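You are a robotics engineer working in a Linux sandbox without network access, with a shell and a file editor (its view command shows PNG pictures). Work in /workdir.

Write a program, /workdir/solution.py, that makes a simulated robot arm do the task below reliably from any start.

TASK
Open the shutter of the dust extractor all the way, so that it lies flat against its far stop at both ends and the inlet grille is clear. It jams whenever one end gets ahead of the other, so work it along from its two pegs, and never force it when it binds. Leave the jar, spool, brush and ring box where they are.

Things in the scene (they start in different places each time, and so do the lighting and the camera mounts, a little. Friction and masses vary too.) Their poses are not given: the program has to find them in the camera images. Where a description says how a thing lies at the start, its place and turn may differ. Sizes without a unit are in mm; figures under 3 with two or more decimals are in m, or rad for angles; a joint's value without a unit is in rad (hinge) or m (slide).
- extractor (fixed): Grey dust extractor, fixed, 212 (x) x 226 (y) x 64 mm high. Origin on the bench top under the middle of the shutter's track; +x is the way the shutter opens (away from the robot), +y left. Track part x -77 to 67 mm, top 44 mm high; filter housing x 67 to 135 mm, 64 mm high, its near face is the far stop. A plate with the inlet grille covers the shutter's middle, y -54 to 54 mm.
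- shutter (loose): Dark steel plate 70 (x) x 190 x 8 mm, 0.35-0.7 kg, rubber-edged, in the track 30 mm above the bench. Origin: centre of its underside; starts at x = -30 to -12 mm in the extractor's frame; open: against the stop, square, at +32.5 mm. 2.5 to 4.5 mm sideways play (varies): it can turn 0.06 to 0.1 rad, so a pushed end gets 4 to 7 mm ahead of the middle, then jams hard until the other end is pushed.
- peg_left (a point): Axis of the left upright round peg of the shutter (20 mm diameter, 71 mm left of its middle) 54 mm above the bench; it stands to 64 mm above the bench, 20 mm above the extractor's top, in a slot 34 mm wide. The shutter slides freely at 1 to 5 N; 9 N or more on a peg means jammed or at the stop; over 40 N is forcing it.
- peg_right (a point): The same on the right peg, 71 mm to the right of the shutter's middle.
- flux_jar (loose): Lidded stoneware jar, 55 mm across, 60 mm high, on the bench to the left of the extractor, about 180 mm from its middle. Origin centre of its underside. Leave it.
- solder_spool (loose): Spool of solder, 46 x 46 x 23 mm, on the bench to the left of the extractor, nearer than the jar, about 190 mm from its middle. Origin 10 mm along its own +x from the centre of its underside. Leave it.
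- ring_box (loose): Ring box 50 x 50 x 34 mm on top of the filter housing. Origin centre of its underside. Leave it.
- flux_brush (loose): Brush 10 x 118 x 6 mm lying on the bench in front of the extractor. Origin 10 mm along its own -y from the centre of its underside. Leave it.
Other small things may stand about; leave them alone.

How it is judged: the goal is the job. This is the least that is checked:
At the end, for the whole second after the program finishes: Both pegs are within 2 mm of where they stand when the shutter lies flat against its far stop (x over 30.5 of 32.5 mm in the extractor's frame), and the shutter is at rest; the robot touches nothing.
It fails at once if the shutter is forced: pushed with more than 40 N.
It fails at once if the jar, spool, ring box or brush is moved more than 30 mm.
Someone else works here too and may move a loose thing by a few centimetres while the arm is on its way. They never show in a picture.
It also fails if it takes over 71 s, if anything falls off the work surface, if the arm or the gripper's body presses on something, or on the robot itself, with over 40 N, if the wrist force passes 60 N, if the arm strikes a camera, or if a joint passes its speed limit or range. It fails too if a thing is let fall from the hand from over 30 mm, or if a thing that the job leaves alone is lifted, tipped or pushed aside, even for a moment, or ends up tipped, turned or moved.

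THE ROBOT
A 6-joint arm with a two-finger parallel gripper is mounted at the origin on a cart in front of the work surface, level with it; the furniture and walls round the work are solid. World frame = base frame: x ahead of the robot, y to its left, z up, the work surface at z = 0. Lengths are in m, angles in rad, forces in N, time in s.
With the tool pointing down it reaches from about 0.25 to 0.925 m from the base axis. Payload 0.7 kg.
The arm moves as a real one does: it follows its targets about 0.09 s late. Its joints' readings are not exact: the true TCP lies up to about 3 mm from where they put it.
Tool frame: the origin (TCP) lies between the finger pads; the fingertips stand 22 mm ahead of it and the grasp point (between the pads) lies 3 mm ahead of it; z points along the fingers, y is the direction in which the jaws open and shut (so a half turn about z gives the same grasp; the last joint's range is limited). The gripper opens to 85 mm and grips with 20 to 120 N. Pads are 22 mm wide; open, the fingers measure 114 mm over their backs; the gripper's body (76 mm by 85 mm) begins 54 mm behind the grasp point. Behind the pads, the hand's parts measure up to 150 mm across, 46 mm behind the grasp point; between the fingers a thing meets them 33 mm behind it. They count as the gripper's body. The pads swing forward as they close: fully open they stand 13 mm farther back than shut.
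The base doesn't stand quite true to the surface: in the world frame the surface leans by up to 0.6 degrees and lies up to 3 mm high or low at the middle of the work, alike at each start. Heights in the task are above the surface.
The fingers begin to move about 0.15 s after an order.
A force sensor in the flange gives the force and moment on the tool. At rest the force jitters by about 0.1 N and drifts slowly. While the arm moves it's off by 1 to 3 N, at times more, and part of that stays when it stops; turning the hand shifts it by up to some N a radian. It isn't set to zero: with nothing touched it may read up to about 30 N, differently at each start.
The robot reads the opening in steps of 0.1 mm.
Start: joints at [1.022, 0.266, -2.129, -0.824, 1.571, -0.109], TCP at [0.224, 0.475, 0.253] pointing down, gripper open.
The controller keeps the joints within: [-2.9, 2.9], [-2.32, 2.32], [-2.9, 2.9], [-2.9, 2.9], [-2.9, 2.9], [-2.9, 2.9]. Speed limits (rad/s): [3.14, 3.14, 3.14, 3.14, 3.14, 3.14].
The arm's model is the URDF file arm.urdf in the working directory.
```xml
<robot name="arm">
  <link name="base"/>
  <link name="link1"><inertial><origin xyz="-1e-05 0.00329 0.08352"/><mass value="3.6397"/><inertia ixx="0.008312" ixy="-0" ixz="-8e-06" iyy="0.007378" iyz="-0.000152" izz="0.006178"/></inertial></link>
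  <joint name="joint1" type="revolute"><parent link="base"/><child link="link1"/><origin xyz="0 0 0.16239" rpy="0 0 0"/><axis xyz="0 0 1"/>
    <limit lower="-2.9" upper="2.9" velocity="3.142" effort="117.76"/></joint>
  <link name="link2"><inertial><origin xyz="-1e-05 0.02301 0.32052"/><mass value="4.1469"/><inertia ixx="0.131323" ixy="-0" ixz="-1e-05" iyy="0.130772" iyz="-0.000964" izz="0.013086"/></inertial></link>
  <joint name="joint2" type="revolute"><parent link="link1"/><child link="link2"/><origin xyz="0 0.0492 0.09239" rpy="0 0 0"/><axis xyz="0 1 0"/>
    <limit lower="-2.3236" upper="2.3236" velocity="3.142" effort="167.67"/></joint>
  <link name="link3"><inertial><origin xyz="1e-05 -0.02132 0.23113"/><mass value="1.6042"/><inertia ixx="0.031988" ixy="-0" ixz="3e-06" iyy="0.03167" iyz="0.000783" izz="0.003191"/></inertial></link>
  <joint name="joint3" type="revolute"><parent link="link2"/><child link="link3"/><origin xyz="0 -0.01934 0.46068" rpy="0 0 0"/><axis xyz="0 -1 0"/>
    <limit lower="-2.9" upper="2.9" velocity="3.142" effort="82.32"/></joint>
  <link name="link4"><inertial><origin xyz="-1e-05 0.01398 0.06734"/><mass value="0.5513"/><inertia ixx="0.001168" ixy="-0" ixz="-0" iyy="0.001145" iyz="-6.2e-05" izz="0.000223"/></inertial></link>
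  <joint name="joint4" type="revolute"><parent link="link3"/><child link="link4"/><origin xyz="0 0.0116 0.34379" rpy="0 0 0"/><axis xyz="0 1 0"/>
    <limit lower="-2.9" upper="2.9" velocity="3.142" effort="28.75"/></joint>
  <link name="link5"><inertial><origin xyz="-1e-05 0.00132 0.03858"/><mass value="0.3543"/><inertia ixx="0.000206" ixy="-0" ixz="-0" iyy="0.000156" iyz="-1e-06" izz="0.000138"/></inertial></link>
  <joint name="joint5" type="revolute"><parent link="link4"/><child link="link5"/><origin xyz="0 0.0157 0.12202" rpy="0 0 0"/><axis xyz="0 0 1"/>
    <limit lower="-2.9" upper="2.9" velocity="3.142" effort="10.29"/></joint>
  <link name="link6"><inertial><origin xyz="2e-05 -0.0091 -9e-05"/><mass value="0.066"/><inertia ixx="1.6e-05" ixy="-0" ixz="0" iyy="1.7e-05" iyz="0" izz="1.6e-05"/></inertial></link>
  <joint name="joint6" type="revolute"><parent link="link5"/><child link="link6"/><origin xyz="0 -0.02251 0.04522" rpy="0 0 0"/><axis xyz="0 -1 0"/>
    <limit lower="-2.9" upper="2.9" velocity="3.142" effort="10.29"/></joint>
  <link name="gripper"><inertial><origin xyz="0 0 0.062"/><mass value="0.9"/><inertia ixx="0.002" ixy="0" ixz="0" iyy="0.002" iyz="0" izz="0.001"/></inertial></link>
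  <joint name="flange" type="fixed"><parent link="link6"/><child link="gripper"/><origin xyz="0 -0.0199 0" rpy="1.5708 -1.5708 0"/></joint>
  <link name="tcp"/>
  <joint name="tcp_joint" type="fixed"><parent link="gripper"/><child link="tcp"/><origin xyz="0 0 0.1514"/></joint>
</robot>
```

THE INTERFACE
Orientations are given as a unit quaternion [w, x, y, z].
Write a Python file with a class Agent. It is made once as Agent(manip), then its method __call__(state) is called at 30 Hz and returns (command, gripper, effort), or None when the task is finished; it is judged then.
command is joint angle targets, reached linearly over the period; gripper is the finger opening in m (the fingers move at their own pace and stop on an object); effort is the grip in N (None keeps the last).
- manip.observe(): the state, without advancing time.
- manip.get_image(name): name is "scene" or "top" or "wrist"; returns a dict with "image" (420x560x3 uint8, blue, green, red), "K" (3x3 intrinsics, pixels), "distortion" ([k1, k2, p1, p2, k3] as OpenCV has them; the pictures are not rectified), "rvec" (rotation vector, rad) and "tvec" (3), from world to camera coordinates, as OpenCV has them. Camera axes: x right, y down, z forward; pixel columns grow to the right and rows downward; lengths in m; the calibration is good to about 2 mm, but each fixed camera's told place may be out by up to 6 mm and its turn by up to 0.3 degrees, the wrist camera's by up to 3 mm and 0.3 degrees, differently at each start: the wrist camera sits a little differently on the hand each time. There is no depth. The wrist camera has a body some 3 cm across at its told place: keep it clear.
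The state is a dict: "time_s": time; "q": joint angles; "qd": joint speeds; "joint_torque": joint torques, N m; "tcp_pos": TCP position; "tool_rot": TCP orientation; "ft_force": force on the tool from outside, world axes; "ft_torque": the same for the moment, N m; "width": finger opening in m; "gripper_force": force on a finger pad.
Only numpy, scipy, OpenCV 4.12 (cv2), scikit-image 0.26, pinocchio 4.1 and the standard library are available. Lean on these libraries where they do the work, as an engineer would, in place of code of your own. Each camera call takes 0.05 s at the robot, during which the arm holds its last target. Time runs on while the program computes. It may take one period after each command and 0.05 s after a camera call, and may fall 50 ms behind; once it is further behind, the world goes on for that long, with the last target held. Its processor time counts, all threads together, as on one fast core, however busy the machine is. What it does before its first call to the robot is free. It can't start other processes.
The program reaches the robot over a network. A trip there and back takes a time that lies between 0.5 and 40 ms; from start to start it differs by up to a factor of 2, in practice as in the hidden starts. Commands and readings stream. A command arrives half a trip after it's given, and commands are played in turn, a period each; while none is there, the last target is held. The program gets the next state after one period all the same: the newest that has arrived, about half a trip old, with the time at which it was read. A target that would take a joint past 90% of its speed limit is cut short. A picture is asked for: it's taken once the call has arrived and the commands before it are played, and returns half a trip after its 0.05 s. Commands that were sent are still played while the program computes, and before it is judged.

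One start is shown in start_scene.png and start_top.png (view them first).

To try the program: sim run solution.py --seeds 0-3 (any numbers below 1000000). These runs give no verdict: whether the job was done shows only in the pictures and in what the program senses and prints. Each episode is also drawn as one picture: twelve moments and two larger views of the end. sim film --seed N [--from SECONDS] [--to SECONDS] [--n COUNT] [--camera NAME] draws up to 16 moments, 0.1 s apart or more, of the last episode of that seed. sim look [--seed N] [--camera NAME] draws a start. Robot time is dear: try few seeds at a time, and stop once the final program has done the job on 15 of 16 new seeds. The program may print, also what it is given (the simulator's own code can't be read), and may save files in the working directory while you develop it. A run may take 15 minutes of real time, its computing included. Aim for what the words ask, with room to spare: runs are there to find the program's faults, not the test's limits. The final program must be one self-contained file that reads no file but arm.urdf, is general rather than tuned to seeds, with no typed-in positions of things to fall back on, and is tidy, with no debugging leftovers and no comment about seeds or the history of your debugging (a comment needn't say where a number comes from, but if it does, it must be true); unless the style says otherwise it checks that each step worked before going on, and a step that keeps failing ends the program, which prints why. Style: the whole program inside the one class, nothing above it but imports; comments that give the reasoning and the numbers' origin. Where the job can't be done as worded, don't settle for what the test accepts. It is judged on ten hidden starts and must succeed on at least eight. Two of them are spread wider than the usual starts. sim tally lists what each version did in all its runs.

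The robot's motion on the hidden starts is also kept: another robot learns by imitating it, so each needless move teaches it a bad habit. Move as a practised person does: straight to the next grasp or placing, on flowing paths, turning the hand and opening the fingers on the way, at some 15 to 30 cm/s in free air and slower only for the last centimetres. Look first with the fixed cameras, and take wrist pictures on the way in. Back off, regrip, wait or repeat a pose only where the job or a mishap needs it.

View /workdir/start_scene.png

View /workdir/start_top.png

```bash
cd /workdir; ls -la; sim --help; cat arm.urdf | head -50; nproc
```

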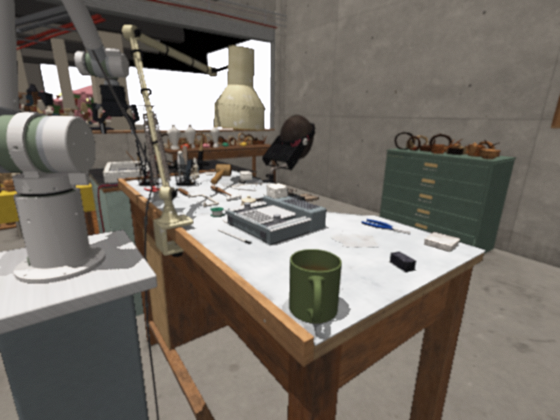

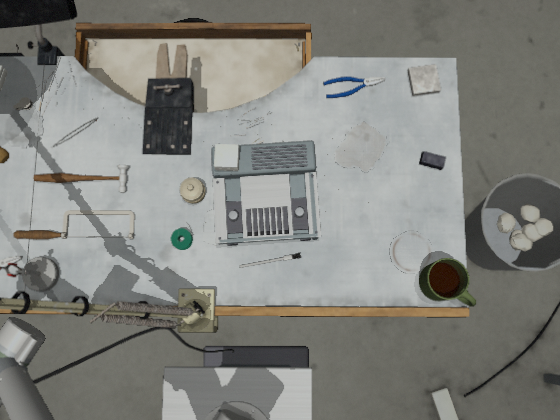

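```text
total 628
drwxr-xr-x  3 agent agent   4096 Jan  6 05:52 .
drwxr-xr-x 23 root  root    4096 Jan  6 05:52 ..
-rw-r--r--  1 agent agent   3029 Jan  1  1970 arm.urdf
drwxr-xr-x  2 agent agent   4096 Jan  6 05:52 pics
-rw-r--r--  1 agent agent 314972 Jan  1  1970 start_scene.png
-rw-r--r--  1 agent agent 311145 Jan  1  1970 start_top.png
usage: sim [-h] {run,look,film,tally} ...

positional arguments:
  {run,look,film,tally}

options:
  -h, --help            show this help message and exit
<robot name="arm">
  <link name="base"/>
  <link name="link1"><inertial><origin xyz="-1e-05 0.00329 0.08352"/><mass value="3.6397"/><inertia ixx="0.008312" ixy="-0" ixz="-8e-06" iyy="0.007378" iyz="-0.000152" izz="0.006178"/></inertial></link>
  <joint name="joint1" type="revolute"><parent link="base"/><child link="link1"/><origin xyz="0 0 0.16239" rpy="0 0 0"/><axis xyz="0 0 1"/>
    <limit lower="-2.9" upper="2.9" velocity="3.142" effort="117.76"/></joint>
  <link name="link2"><inertial><origin xyz="-1e-05 0.02301 0.32052"/><mass value="4.1469"/><inertia ixx="0.131323" ixy="-0" ixz="-1e-05" iyy="0.130772" iyz="-0.000964" izz="0.013086"/></inertial></link>
  <joint name="joint2" type="revolute"><parent link="link1"/><child link="link2"/><origin xyz="0 0.0492 0.09239" rpy="0 0 0"/><axis xyz="0 1 0"/>
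    <limit lower="-2.3236" upper="2.3236" velocity="3.142" effort="167.67"/></joint>
  <link name="link3"><inertial><origin xyz="1e-05 -0.02132 0.23113"/><mass value="1.6042"/><inertia ixx="0.031988" ixy="-0" ixz="3e-06" iyy="0.03167" iyz="0.000783" izz="0.003191"/></inertial></link>
  <joint name="joint3" type="revolute"><parent link="link2"/><child link="link3"/><origin xyz="0 -0.01934 0.46068" rpy="0 0 0"/><axis xyz="0 -1 0"/>
    <limit lower="-2.9" upper="2.9" velocity="3.142" effort="82.32"/></joint>
  <link name="link4"><inertial><origin xyz="-1e-05 0.01398 0.06734"/><mass value="0.5513"/><inertia ixx="0.001168" ixy="-0" ixz="-0" iyy="0.001145" iyz="-6.2e-05" izz="0.000223"/></inertial></link>
  <joint name="joint4" type="revolute"><parent link="link3"/><child link="link4"/><origin xyz="0 0.0116 0.34379" rpy="0 0 0"/><axis xyz="0 1 0"/>
    <limit lower="-2.9" upper="2.9" velocity="3.142" effort="28.75"/></joint>
  <link name="link5"><inertial><origin xyz="-1e-05 0.00132 0.03858"/><mass value="0.3543"/><inertia ixx="0.000206" ixy="-0" ixz="-0" iyy="0.000156" iyz="-1e-06" izz="0.000138"/></inertial></link>
  <joint name="joint5" type="revolute"><parent link="link4"/><child link="link5"/><origin xyz="0 0.0157 0.12202" rpy="0 0 0"/><axis xyz="0 0 1"/>
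    <limit lower="-2.9" upper="2.9" velocity="3.142" effort="10.29"/></joint>
  <link name="link6"><inertial><origin xyz="2e-05 -0.0091 -9e-05"/><mass value="0.066"/><inertia ixx="1.6e-05" ixy="-0" ixz="0" iyy="1.7e-05" iyz="0" izz="1.6e-05"/></inertial></link>
  <joint name="joint6" type="revolute"><parent link="link5"/><child link="link6"/><origin xyz="0 -0.02251 0.04522" rpy="0 0 0"/><axis xyz="0 -1 0"/>
    <limit lower="-2.9" upper="2.9" velocity="3.142" effort="10.29"/></joint>
  <link name="gripper"><inertial><origin xyz="0 0 0.062"/><mass value="0.9"/><inertia ixx="0.002" ixy="0" ixz="0" iyy="0.002" iyz="0" izz="0.001"/></inertial></link>
  <joint name="flange" type="fixed"><parent link="link6"/><child link="gripper"/><origin xyz="0 -0.0199 0" rpy="1.5708 -1.5708 0"/></joint>
  <link name="tcp"/>
  <joint name="tcp_joint" type="fixed"><parent link="gripper"/><child link="tcp"/><origin xyz="0 0 0.1514"/></joint>
</robot>4
```

```bash
cd /workdir; ls pics; sim run -h; sim look -h; sim film -h; python -c "
import cv2
im=cv2.imread('start_top.png');print(im.shape)
cv2.imwrite('/tmp/a.png',cv2.resize(im[120:280,170:350],None,fx=6,fy=6,interpolation=cv2.INTER_CUBIC))
im=cv2.imread('start_scene.png')
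cv2.imwrite('/tmp/b.png',cv2.resize(im[0:280,60:360],None,fx=4,fy=4,interpolation=cv2.INTER_CUBIC))"
```

View /tmp/a.png

View /tmp/b.png

```text
usage: sim run [-h] [--seeds SEEDS] [--film] program

positional arguments:
  program

options:
  -h, --help     show this help message and exit
  --seeds SEEDS
  --film
usage: sim look [-h] [--seed SEED] [--camera CAMERA]

options:
  -h, --help       show this help message and exit
  --seed SEED
  --camera CAMERA
usage: sim film [-h] [--seed SEED] [--from START] [--to STOP] [--n N]
                [--camera CAMERA]

options:
  -h, --help       show this help message and exit
  --seed SEED
  --from START
  --to STOP
  --n N
  --camera CAMERA
(420, 560, 3)
```

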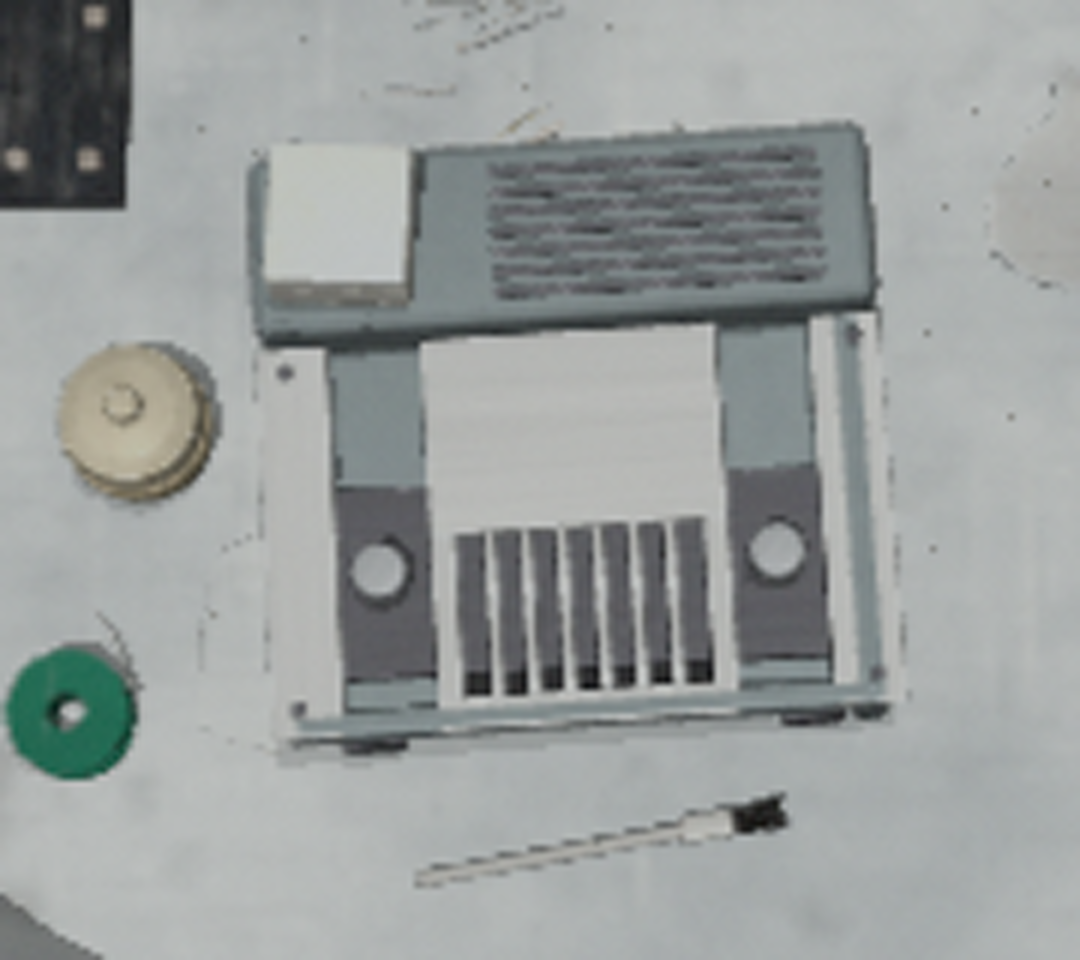

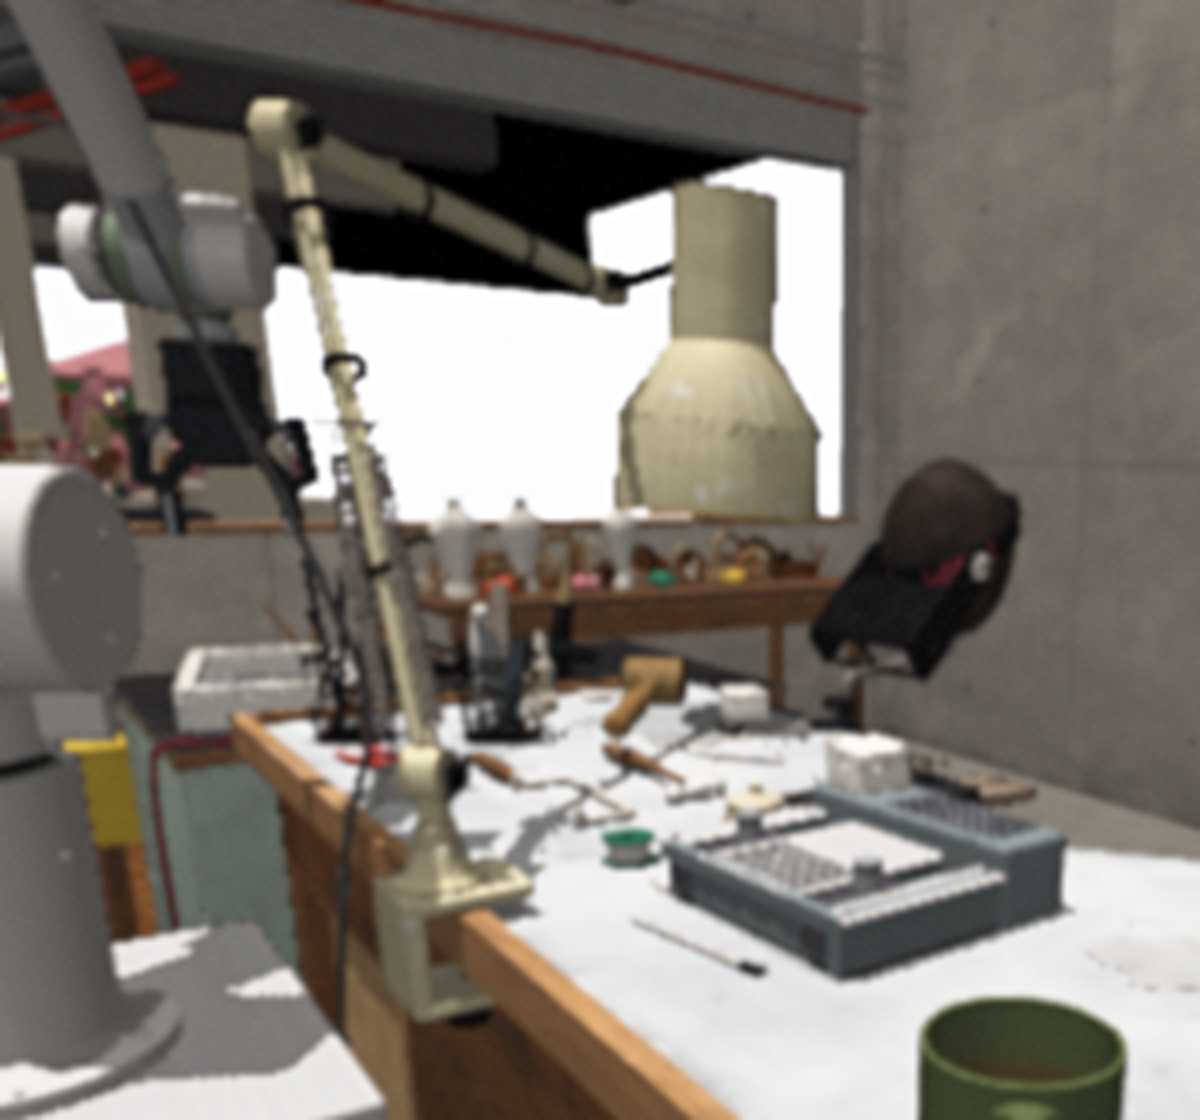

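```bash
cd /workdir; mkdir -p dev; cat > dev/probe.py <<'E'
import numpy as np, pickle, time, os
class Agent:
    def __init__(s,m): s.m=m
    def __call__(s,st):
        d={n:s.m.get_image(n) for n in ('top','scene','wrist')}
        d['st']=st
        k=len([f for f in os.listdir('dev') if f.startswith('p0_')])
        pickle.dump(d,open(f'dev/p0_{k}.pkl','wb'))
        np.set_printoptions(precision=4,suppress=True)
        print(k,st)
        import cv2
        for n in ('top','scene','wrist'):
            R=cv2.Rodrigues(np.array(d[n]['rvec'],float))[0]
            print(n,np.array(d[n]['K']).ravel(),d[n]['distortion'],-R.T@np.array(d[n]['tvec']).ravel(),R.ravel())
        return None
E
sim run dev/probe.py --seeds 0-3; ls dev pics
```

```text
seed 0: ran (1.46 s)
  peaks (forces smoothed over 0.04 s; joint_speed as a share of its limit): {'wrist_N': 0.02, 'joint_speed': 0.0}
  printed:
    3 {'time_s': 0.0, 'q': array([ 1.0219,  0.2662, -2.1291, -0.8231,  1.5708, -0.1091]), 'qd': array([ 0.0008, -0.0005, -0.0018, -0.0007, -0.0019,  0.0002]), 'joint_torque': array([ -0.0761, -16.8546,   9.1282,  -2.5381,  -0.0098,   0.0103]), 'tcp_pos': array([0.2234, 0.4748, 0.2528]), 'tool_rot': array([ 0.0003,  0.8443,  0.5358, -0.0006]), 'ft_force': array([  5.8157,  11.0959, -18.5803]), 'ft_torque': array([ 0.2591, -0.3334, -0.1175]), 'gripper_force': 0.0, 'width': 0.085408}
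    top [627.2375   0.     284.6592   0.     627.2375 204.6148   0.       0.
       1.    ] [-0.0404  0.      0.      0.      0.    ] [ 0.2403 -0.0994  1.3544] [-0.0045 -1.     -0.0059 -0.9792  0.0056 -0.2029  0.203   0.0049 -0.9792]
    scene [309.9432   0.     278.5666   0.     309.9432 207.2001   0.       0.
       1.    ] [0.0226 0.     0.     0.     0.    ] [ 0.0087 -0.7757  0.2925] [ 0.8023 -0.5957 -0.038  -0.1897 -0.1941 -0.9625  0.5659  0.7794 -0.2687]
    wrist [392.6677   0.     275.8809   0.     392.6677 209.7735   0.       0.
       1.    ] [-0.1017  0.      0.      0.      0.    ] [0.2324 0.5502 0.3735] [ 0.9045 -0.4265  0.0006 -0.4092 -0.8673  0.2836 -0.1205 -0.2568 -0.9589]
seed 1: ran (1.46 s)
  peaks (forces smoothed over 0.04 s; joint_speed as a share of its limit): {'wrist_N': 0.02, 'joint_speed': 0.0}
  printed:
    2 {'time_s': 0.0, 'q': array([ 1.0219,  0.2662, -2.1291, -0.8231,  1.5708, -0.1091]), 'qd': array([-0.0003,  0.0003, -0.0016, -0.0001,  0.0013,  0.0016]), 'joint_torque': array([ -0.0705, -16.8882,   9.1409,  -2.5343,   0.0186,   0.0239]), 'tcp_pos': array([0.2234, 0.4748, 0.2528]), 'tool_rot': array([ 0.0003,  0.8443,  0.5358, -0.0006]), 'ft_force': array([  1.6297, -10.6364,  -4.7928]), 'ft_torque': array([-0.1088,  0.0485, -0.1372]), 'gripper_force': 0.0, 'width': 0.085408}
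    top [627.2375   0.     284.6592   0.     627.2375 204.6148   0.       0.
       1.    ] [-0.0404  0.      0.      0.      0.    ] [ 0.2401 -0.1101  1.3498] [-0.019  -0.9998 -0.0036 -0.9837  0.0193 -0.1789  0.1789  0.0001 -0.9839]
    scene [309.9432   0.     278.5666   0.     309.9432 207.2001   0.       0.
       1.    ] [0.0226 0.     0.     0.     0.    ] [ 0.0249 -0.7573  0.2952] [ 0.7995 -0.6006 -0.01   -0.1725 -0.2136 -0.9616  0.5754  0.7705 -0.2744]
    wrist [392.6677   0.     275.8809   0.     392.6677 209.7735   0.       0.
       1.    ] [-0.1017  0.      0.      0.      0.    ] [0.2324 0.5502 0.3735] [ 0.9045 -0.4265  0.0006 -0.4092 -0.8673  0.2836 -0.1205 -0.2568 -0.9589]
seed 2: ran (1.46 s)
  peaks (forces smoothed over 0.04 s; joint_speed as a share of its limit): {'wrist_N': 0.02, 'joint_speed': 0.0}
  printed:
    1 {'time_s': 0.0, 'q': array([ 1.0219,  0.2662, -2.1291, -0.8231,  1.5708, -0.1091]), 'qd': array([-0.0005, -0.0008,  0.0009,  0.0006,  0.0005, -0.001 ]), 'joint_torque': array([ -0.076 , -16.9108,   9.1272,  -2.5386,  -0.0075,  -0.0184]), 'tcp_pos': array([0.2234, 0.4748, 0.2528]), 'tool_rot': array([ 0.0003,  0.8443,  0.5358, -0.0006]), 'ft_force': array([ -0.4356,  -4.0051, -15.9607]), 'ft_torque': array([ 0.1589,  0.2065, -0.0554]), 'gripper_force': 0.0, 'width': 0.085408}
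    top [627.2375   0.     284.6592   0.     627.2375 204.6148   0.       0.
       1.    ] [-0.0404  0.      0.      0.      0.    ] [ 0.2264 -0.1178  1.3787] [-0.0245 -0.9996 -0.0146 -0.9799  0.0269 -0.1977  0.198   0.0095 -0.9802]
    scene [309.9432   0.     278.5666   0.     309.9432 207.2001   0.       0.
       1.    ] [0.0226 0.     0.     0.     0.    ] [ 0.0041 -0.7761  0.3011] [ 0.8028 -0.5963 -0.0027 -0.1705 -0.2253 -0.9593  0.5714  0.7705 -0.2825]
    wrist [392.6677   0.     275.8809   0.     392.6677 209.7735   0.       0.
       1.    ] [-0.1017  0.      0.      0.      0.    ] [0.2324 0.5502 0.3735] [ 0.9045 -0.4265  0.0006 -0.4092 -0.8673  0.2836 -0.1205 -0.2568 -0.9589]
seed 3: ran (1.46 s)
  peaks (forces smoothed over 0.04 s; joint_speed as a share of its limit): {'wrist_N': 0.02, 'joint_speed': 0.0}
  printed:
    0 {'time_s': 0.0, 'q': array([ 1.0219,  0.2662, -2.1291, -0.8231,  1.5708, -0.1091]), 'qd': array([-0.0008,  0.0008,  0.    ,  0.0009, -0.0008, -0.0006]), 'joint_torque': array([ -0.0975, -16.9488,   9.1215,  -2.5099,   0.0046,  -0.0036]), 'tcp_pos': array([0.2234, 0.4748, 0.2528]), 'tool_rot': array([ 0.0003,  0.8443,  0.5358, -0.0006]), 'ft_force': array([5.2551, 0.0279, 0.5865]), 'ft_torque': array([ 0.0003, -0.0695, -0.0314]), 'gripper_force': 0.0, 'width': 0.085408}
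    top [627.2375   0.     284.6592   0.     627.2375 204.6148   0.       0.
       1.    ] [-0.0404  0.      0.      0.      0.    ] [ 0.2417 -0.1182  1.3735] [-0.0123 -0.9999 -0.0121 -0.9825  0.0143 -0.1857  0.1858  0.0096 -0.9825]
    scene [309.9432   0.     278.5666   0.     309.9432 207.2001   0.       0.
       1.    ] [0.0226 0.     0.     0.     0.    ] [ 0.0136 -0.7644  0.3054] [ 0.8187 -0.5739  0.019  -0.1413 -0.2333 -0.9621  0.5566  0.785  -0.2721]
    wrist [392.6677   0.     275.8809   0.     392.6677 209.7735   0.       0.
       1.    ] [-0.1017  0.      0.      0.      0.    ] [0.2324 0.5502 0.3735] [ 0.9045 -0.4265  0.0006 -0.4092 -0.8673  0.2836 -0.1205 -0.2568 -0.9589]
4 run
dev:
p0_0.pkl
p0_1.pkl
p0_2.pkl
p0_3.pkl
probe.py

pics:
```

```bash
cd /workdir; ls -R . | head -30; python -c "
import cv2,pickle,numpy as np
r=[]
for k in range(4):
  d=pickle.load(open(f'dev/p0_{k}.pkl','rb'))
  r.append(np.hstack([d[n]['image'] for n in ('top','scene','wrist')]))
cv2.imwrite('/tmp/a.png',np.vstack(r))"
```

View /tmp/a.png

```text
.:
arm.urdf
dev
pics
start_scene.png
start_top.png

./dev:
p0_0.pkl
p0_1.pkl
p0_2.pkl
p0_3.pkl
probe.py

./pics:
```

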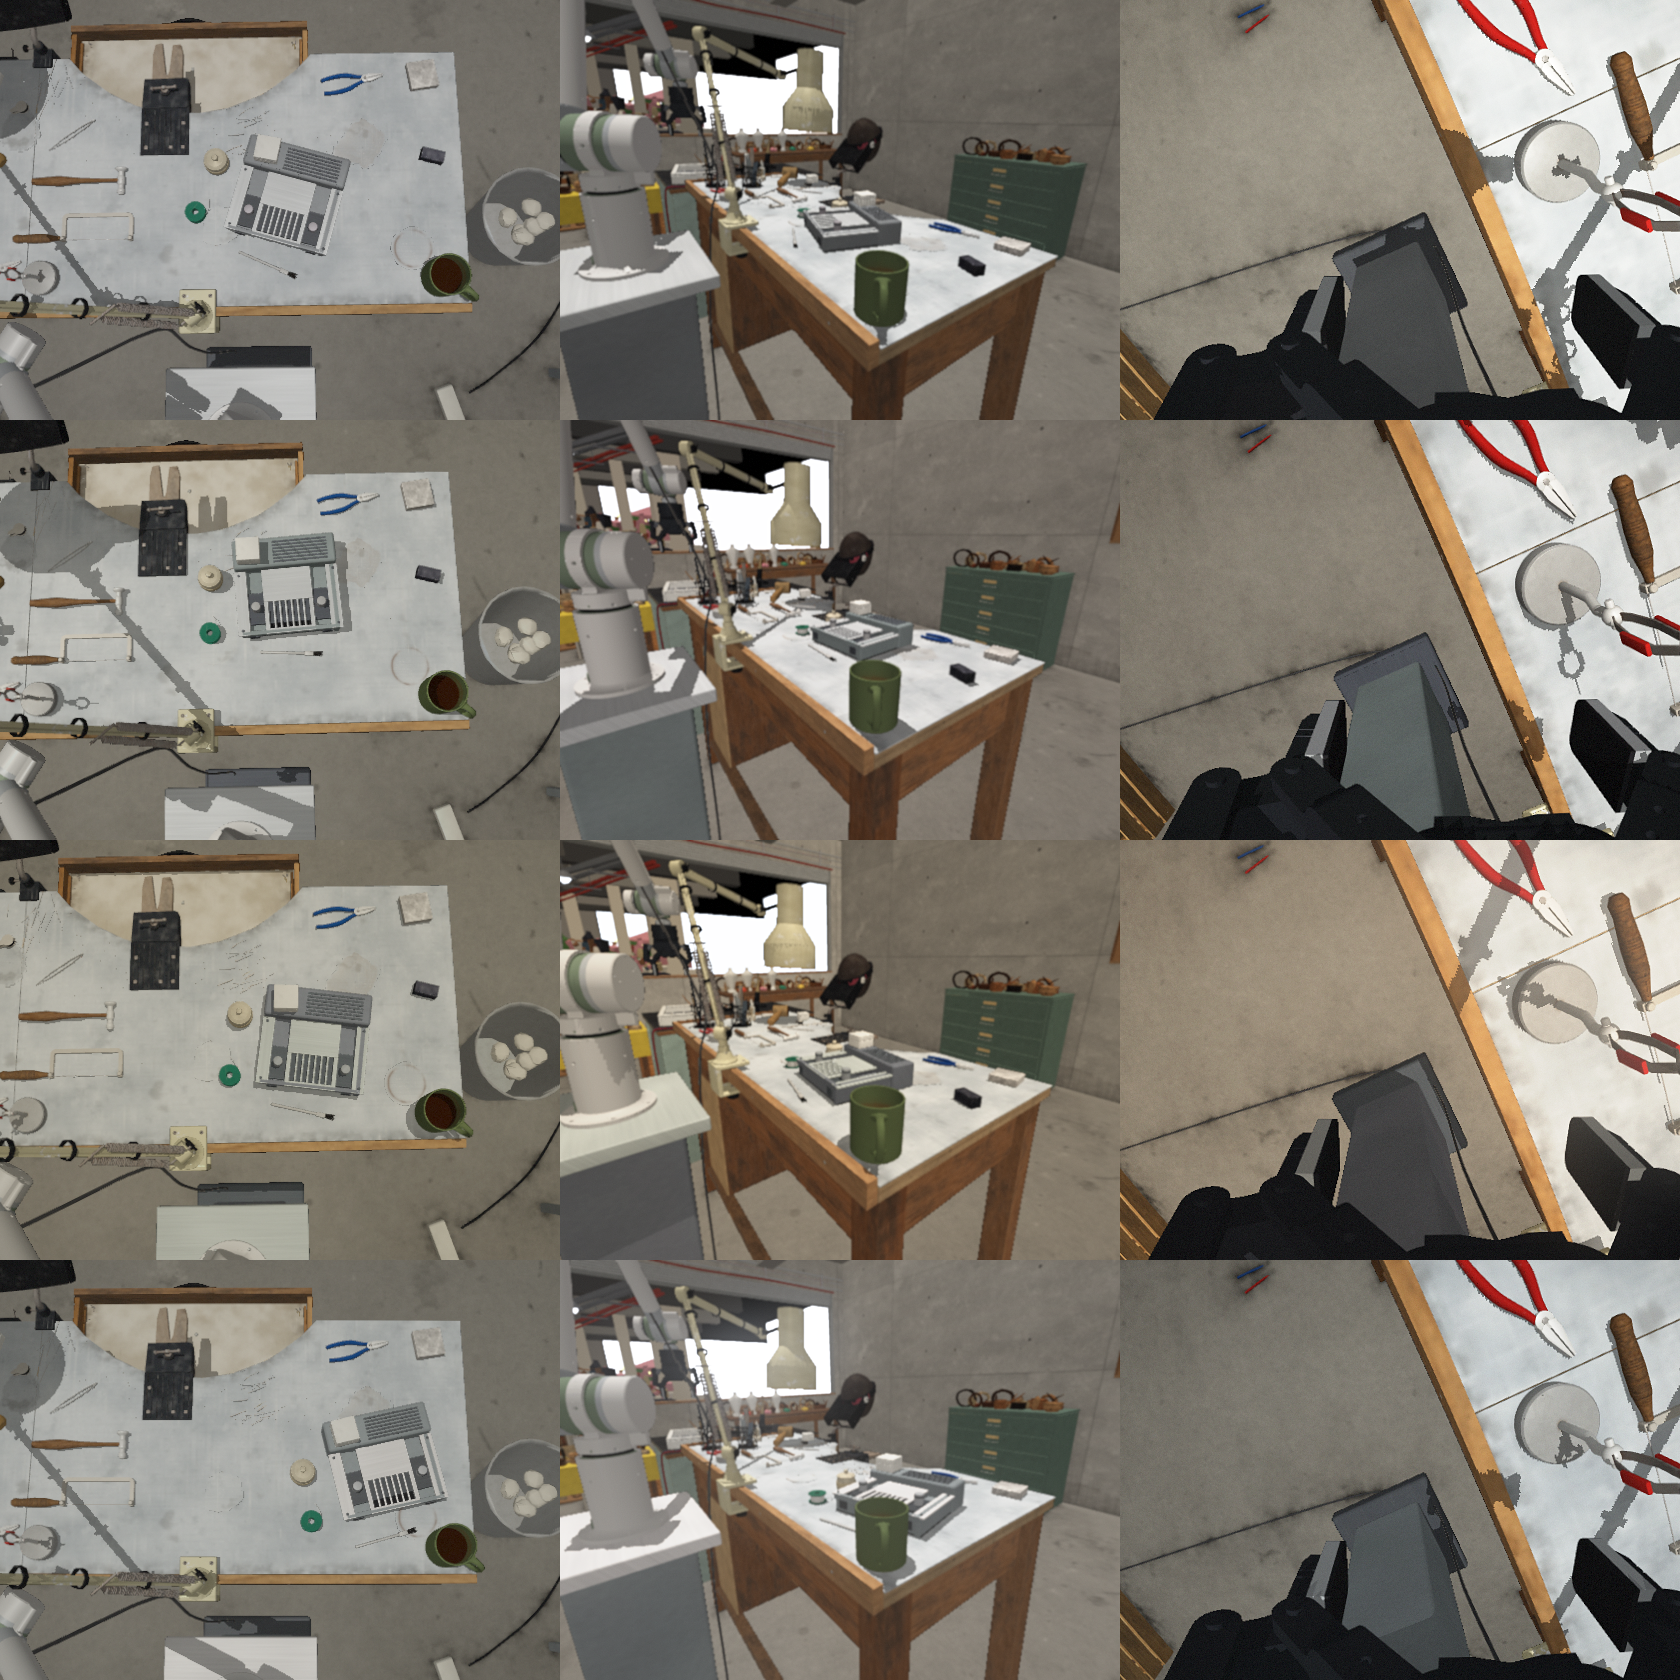

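```bash
cd /workdir; cat > dev/u.py <<'E'
import cv2,pickle,numpy as np
np.set_printoptions(precision=4,suppress=True,linewidth=160)
def cam(c):
    R=cv2.Rodrigues(np.array(c['rvec'],float))[0];return R,-R.T@np.array(c['tvec']).ravel()
def ray(c,uv):
    R,o=cam(c);n=cv2.undistortPoints(np.array(uv,float).reshape(-1,1,2),np.array(c['K']),np.array(c['distortion'])).reshape(2)
    d=R.T@np.r_[n,1];return o,d/np.linalg.norm(d)
def onz(c,uv,z):
    o,d=ray(c,uv);return o+d*(z-o[2])/d[2]
def onx(c,uv,x):
    o,d=ray(c,uv);return o+d*(x-o[0])/d[0]
def proj(c,P):
    return cv2.projectPoints(np.array(P,float).reshape(-1,3),np.array(c['rvec'],float),np.array(c['tvec'],float),np.array(c['K']),np.array(c['distortion']))[0].reshape(-1,2)
E
cd dev; python -c "
from u import *
d=pickle.load(open('p0_3.pkl','rb'))
cv2.imwrite('/tmp/a.png',cv2.resize(d['scene']['image'][0:280,0:300],None,fx=4,fy=4,interpolation=cv2.INTER_CUBIC))
cv2.imwrite('/tmp/b.png',cv2.resize(d['top']['image'][220:420,0:300],None,fx=4,fy=4,interpolation=cv2.INTER_CUBIC))
"
```

View /tmp/a.png

View /tmp/b.png

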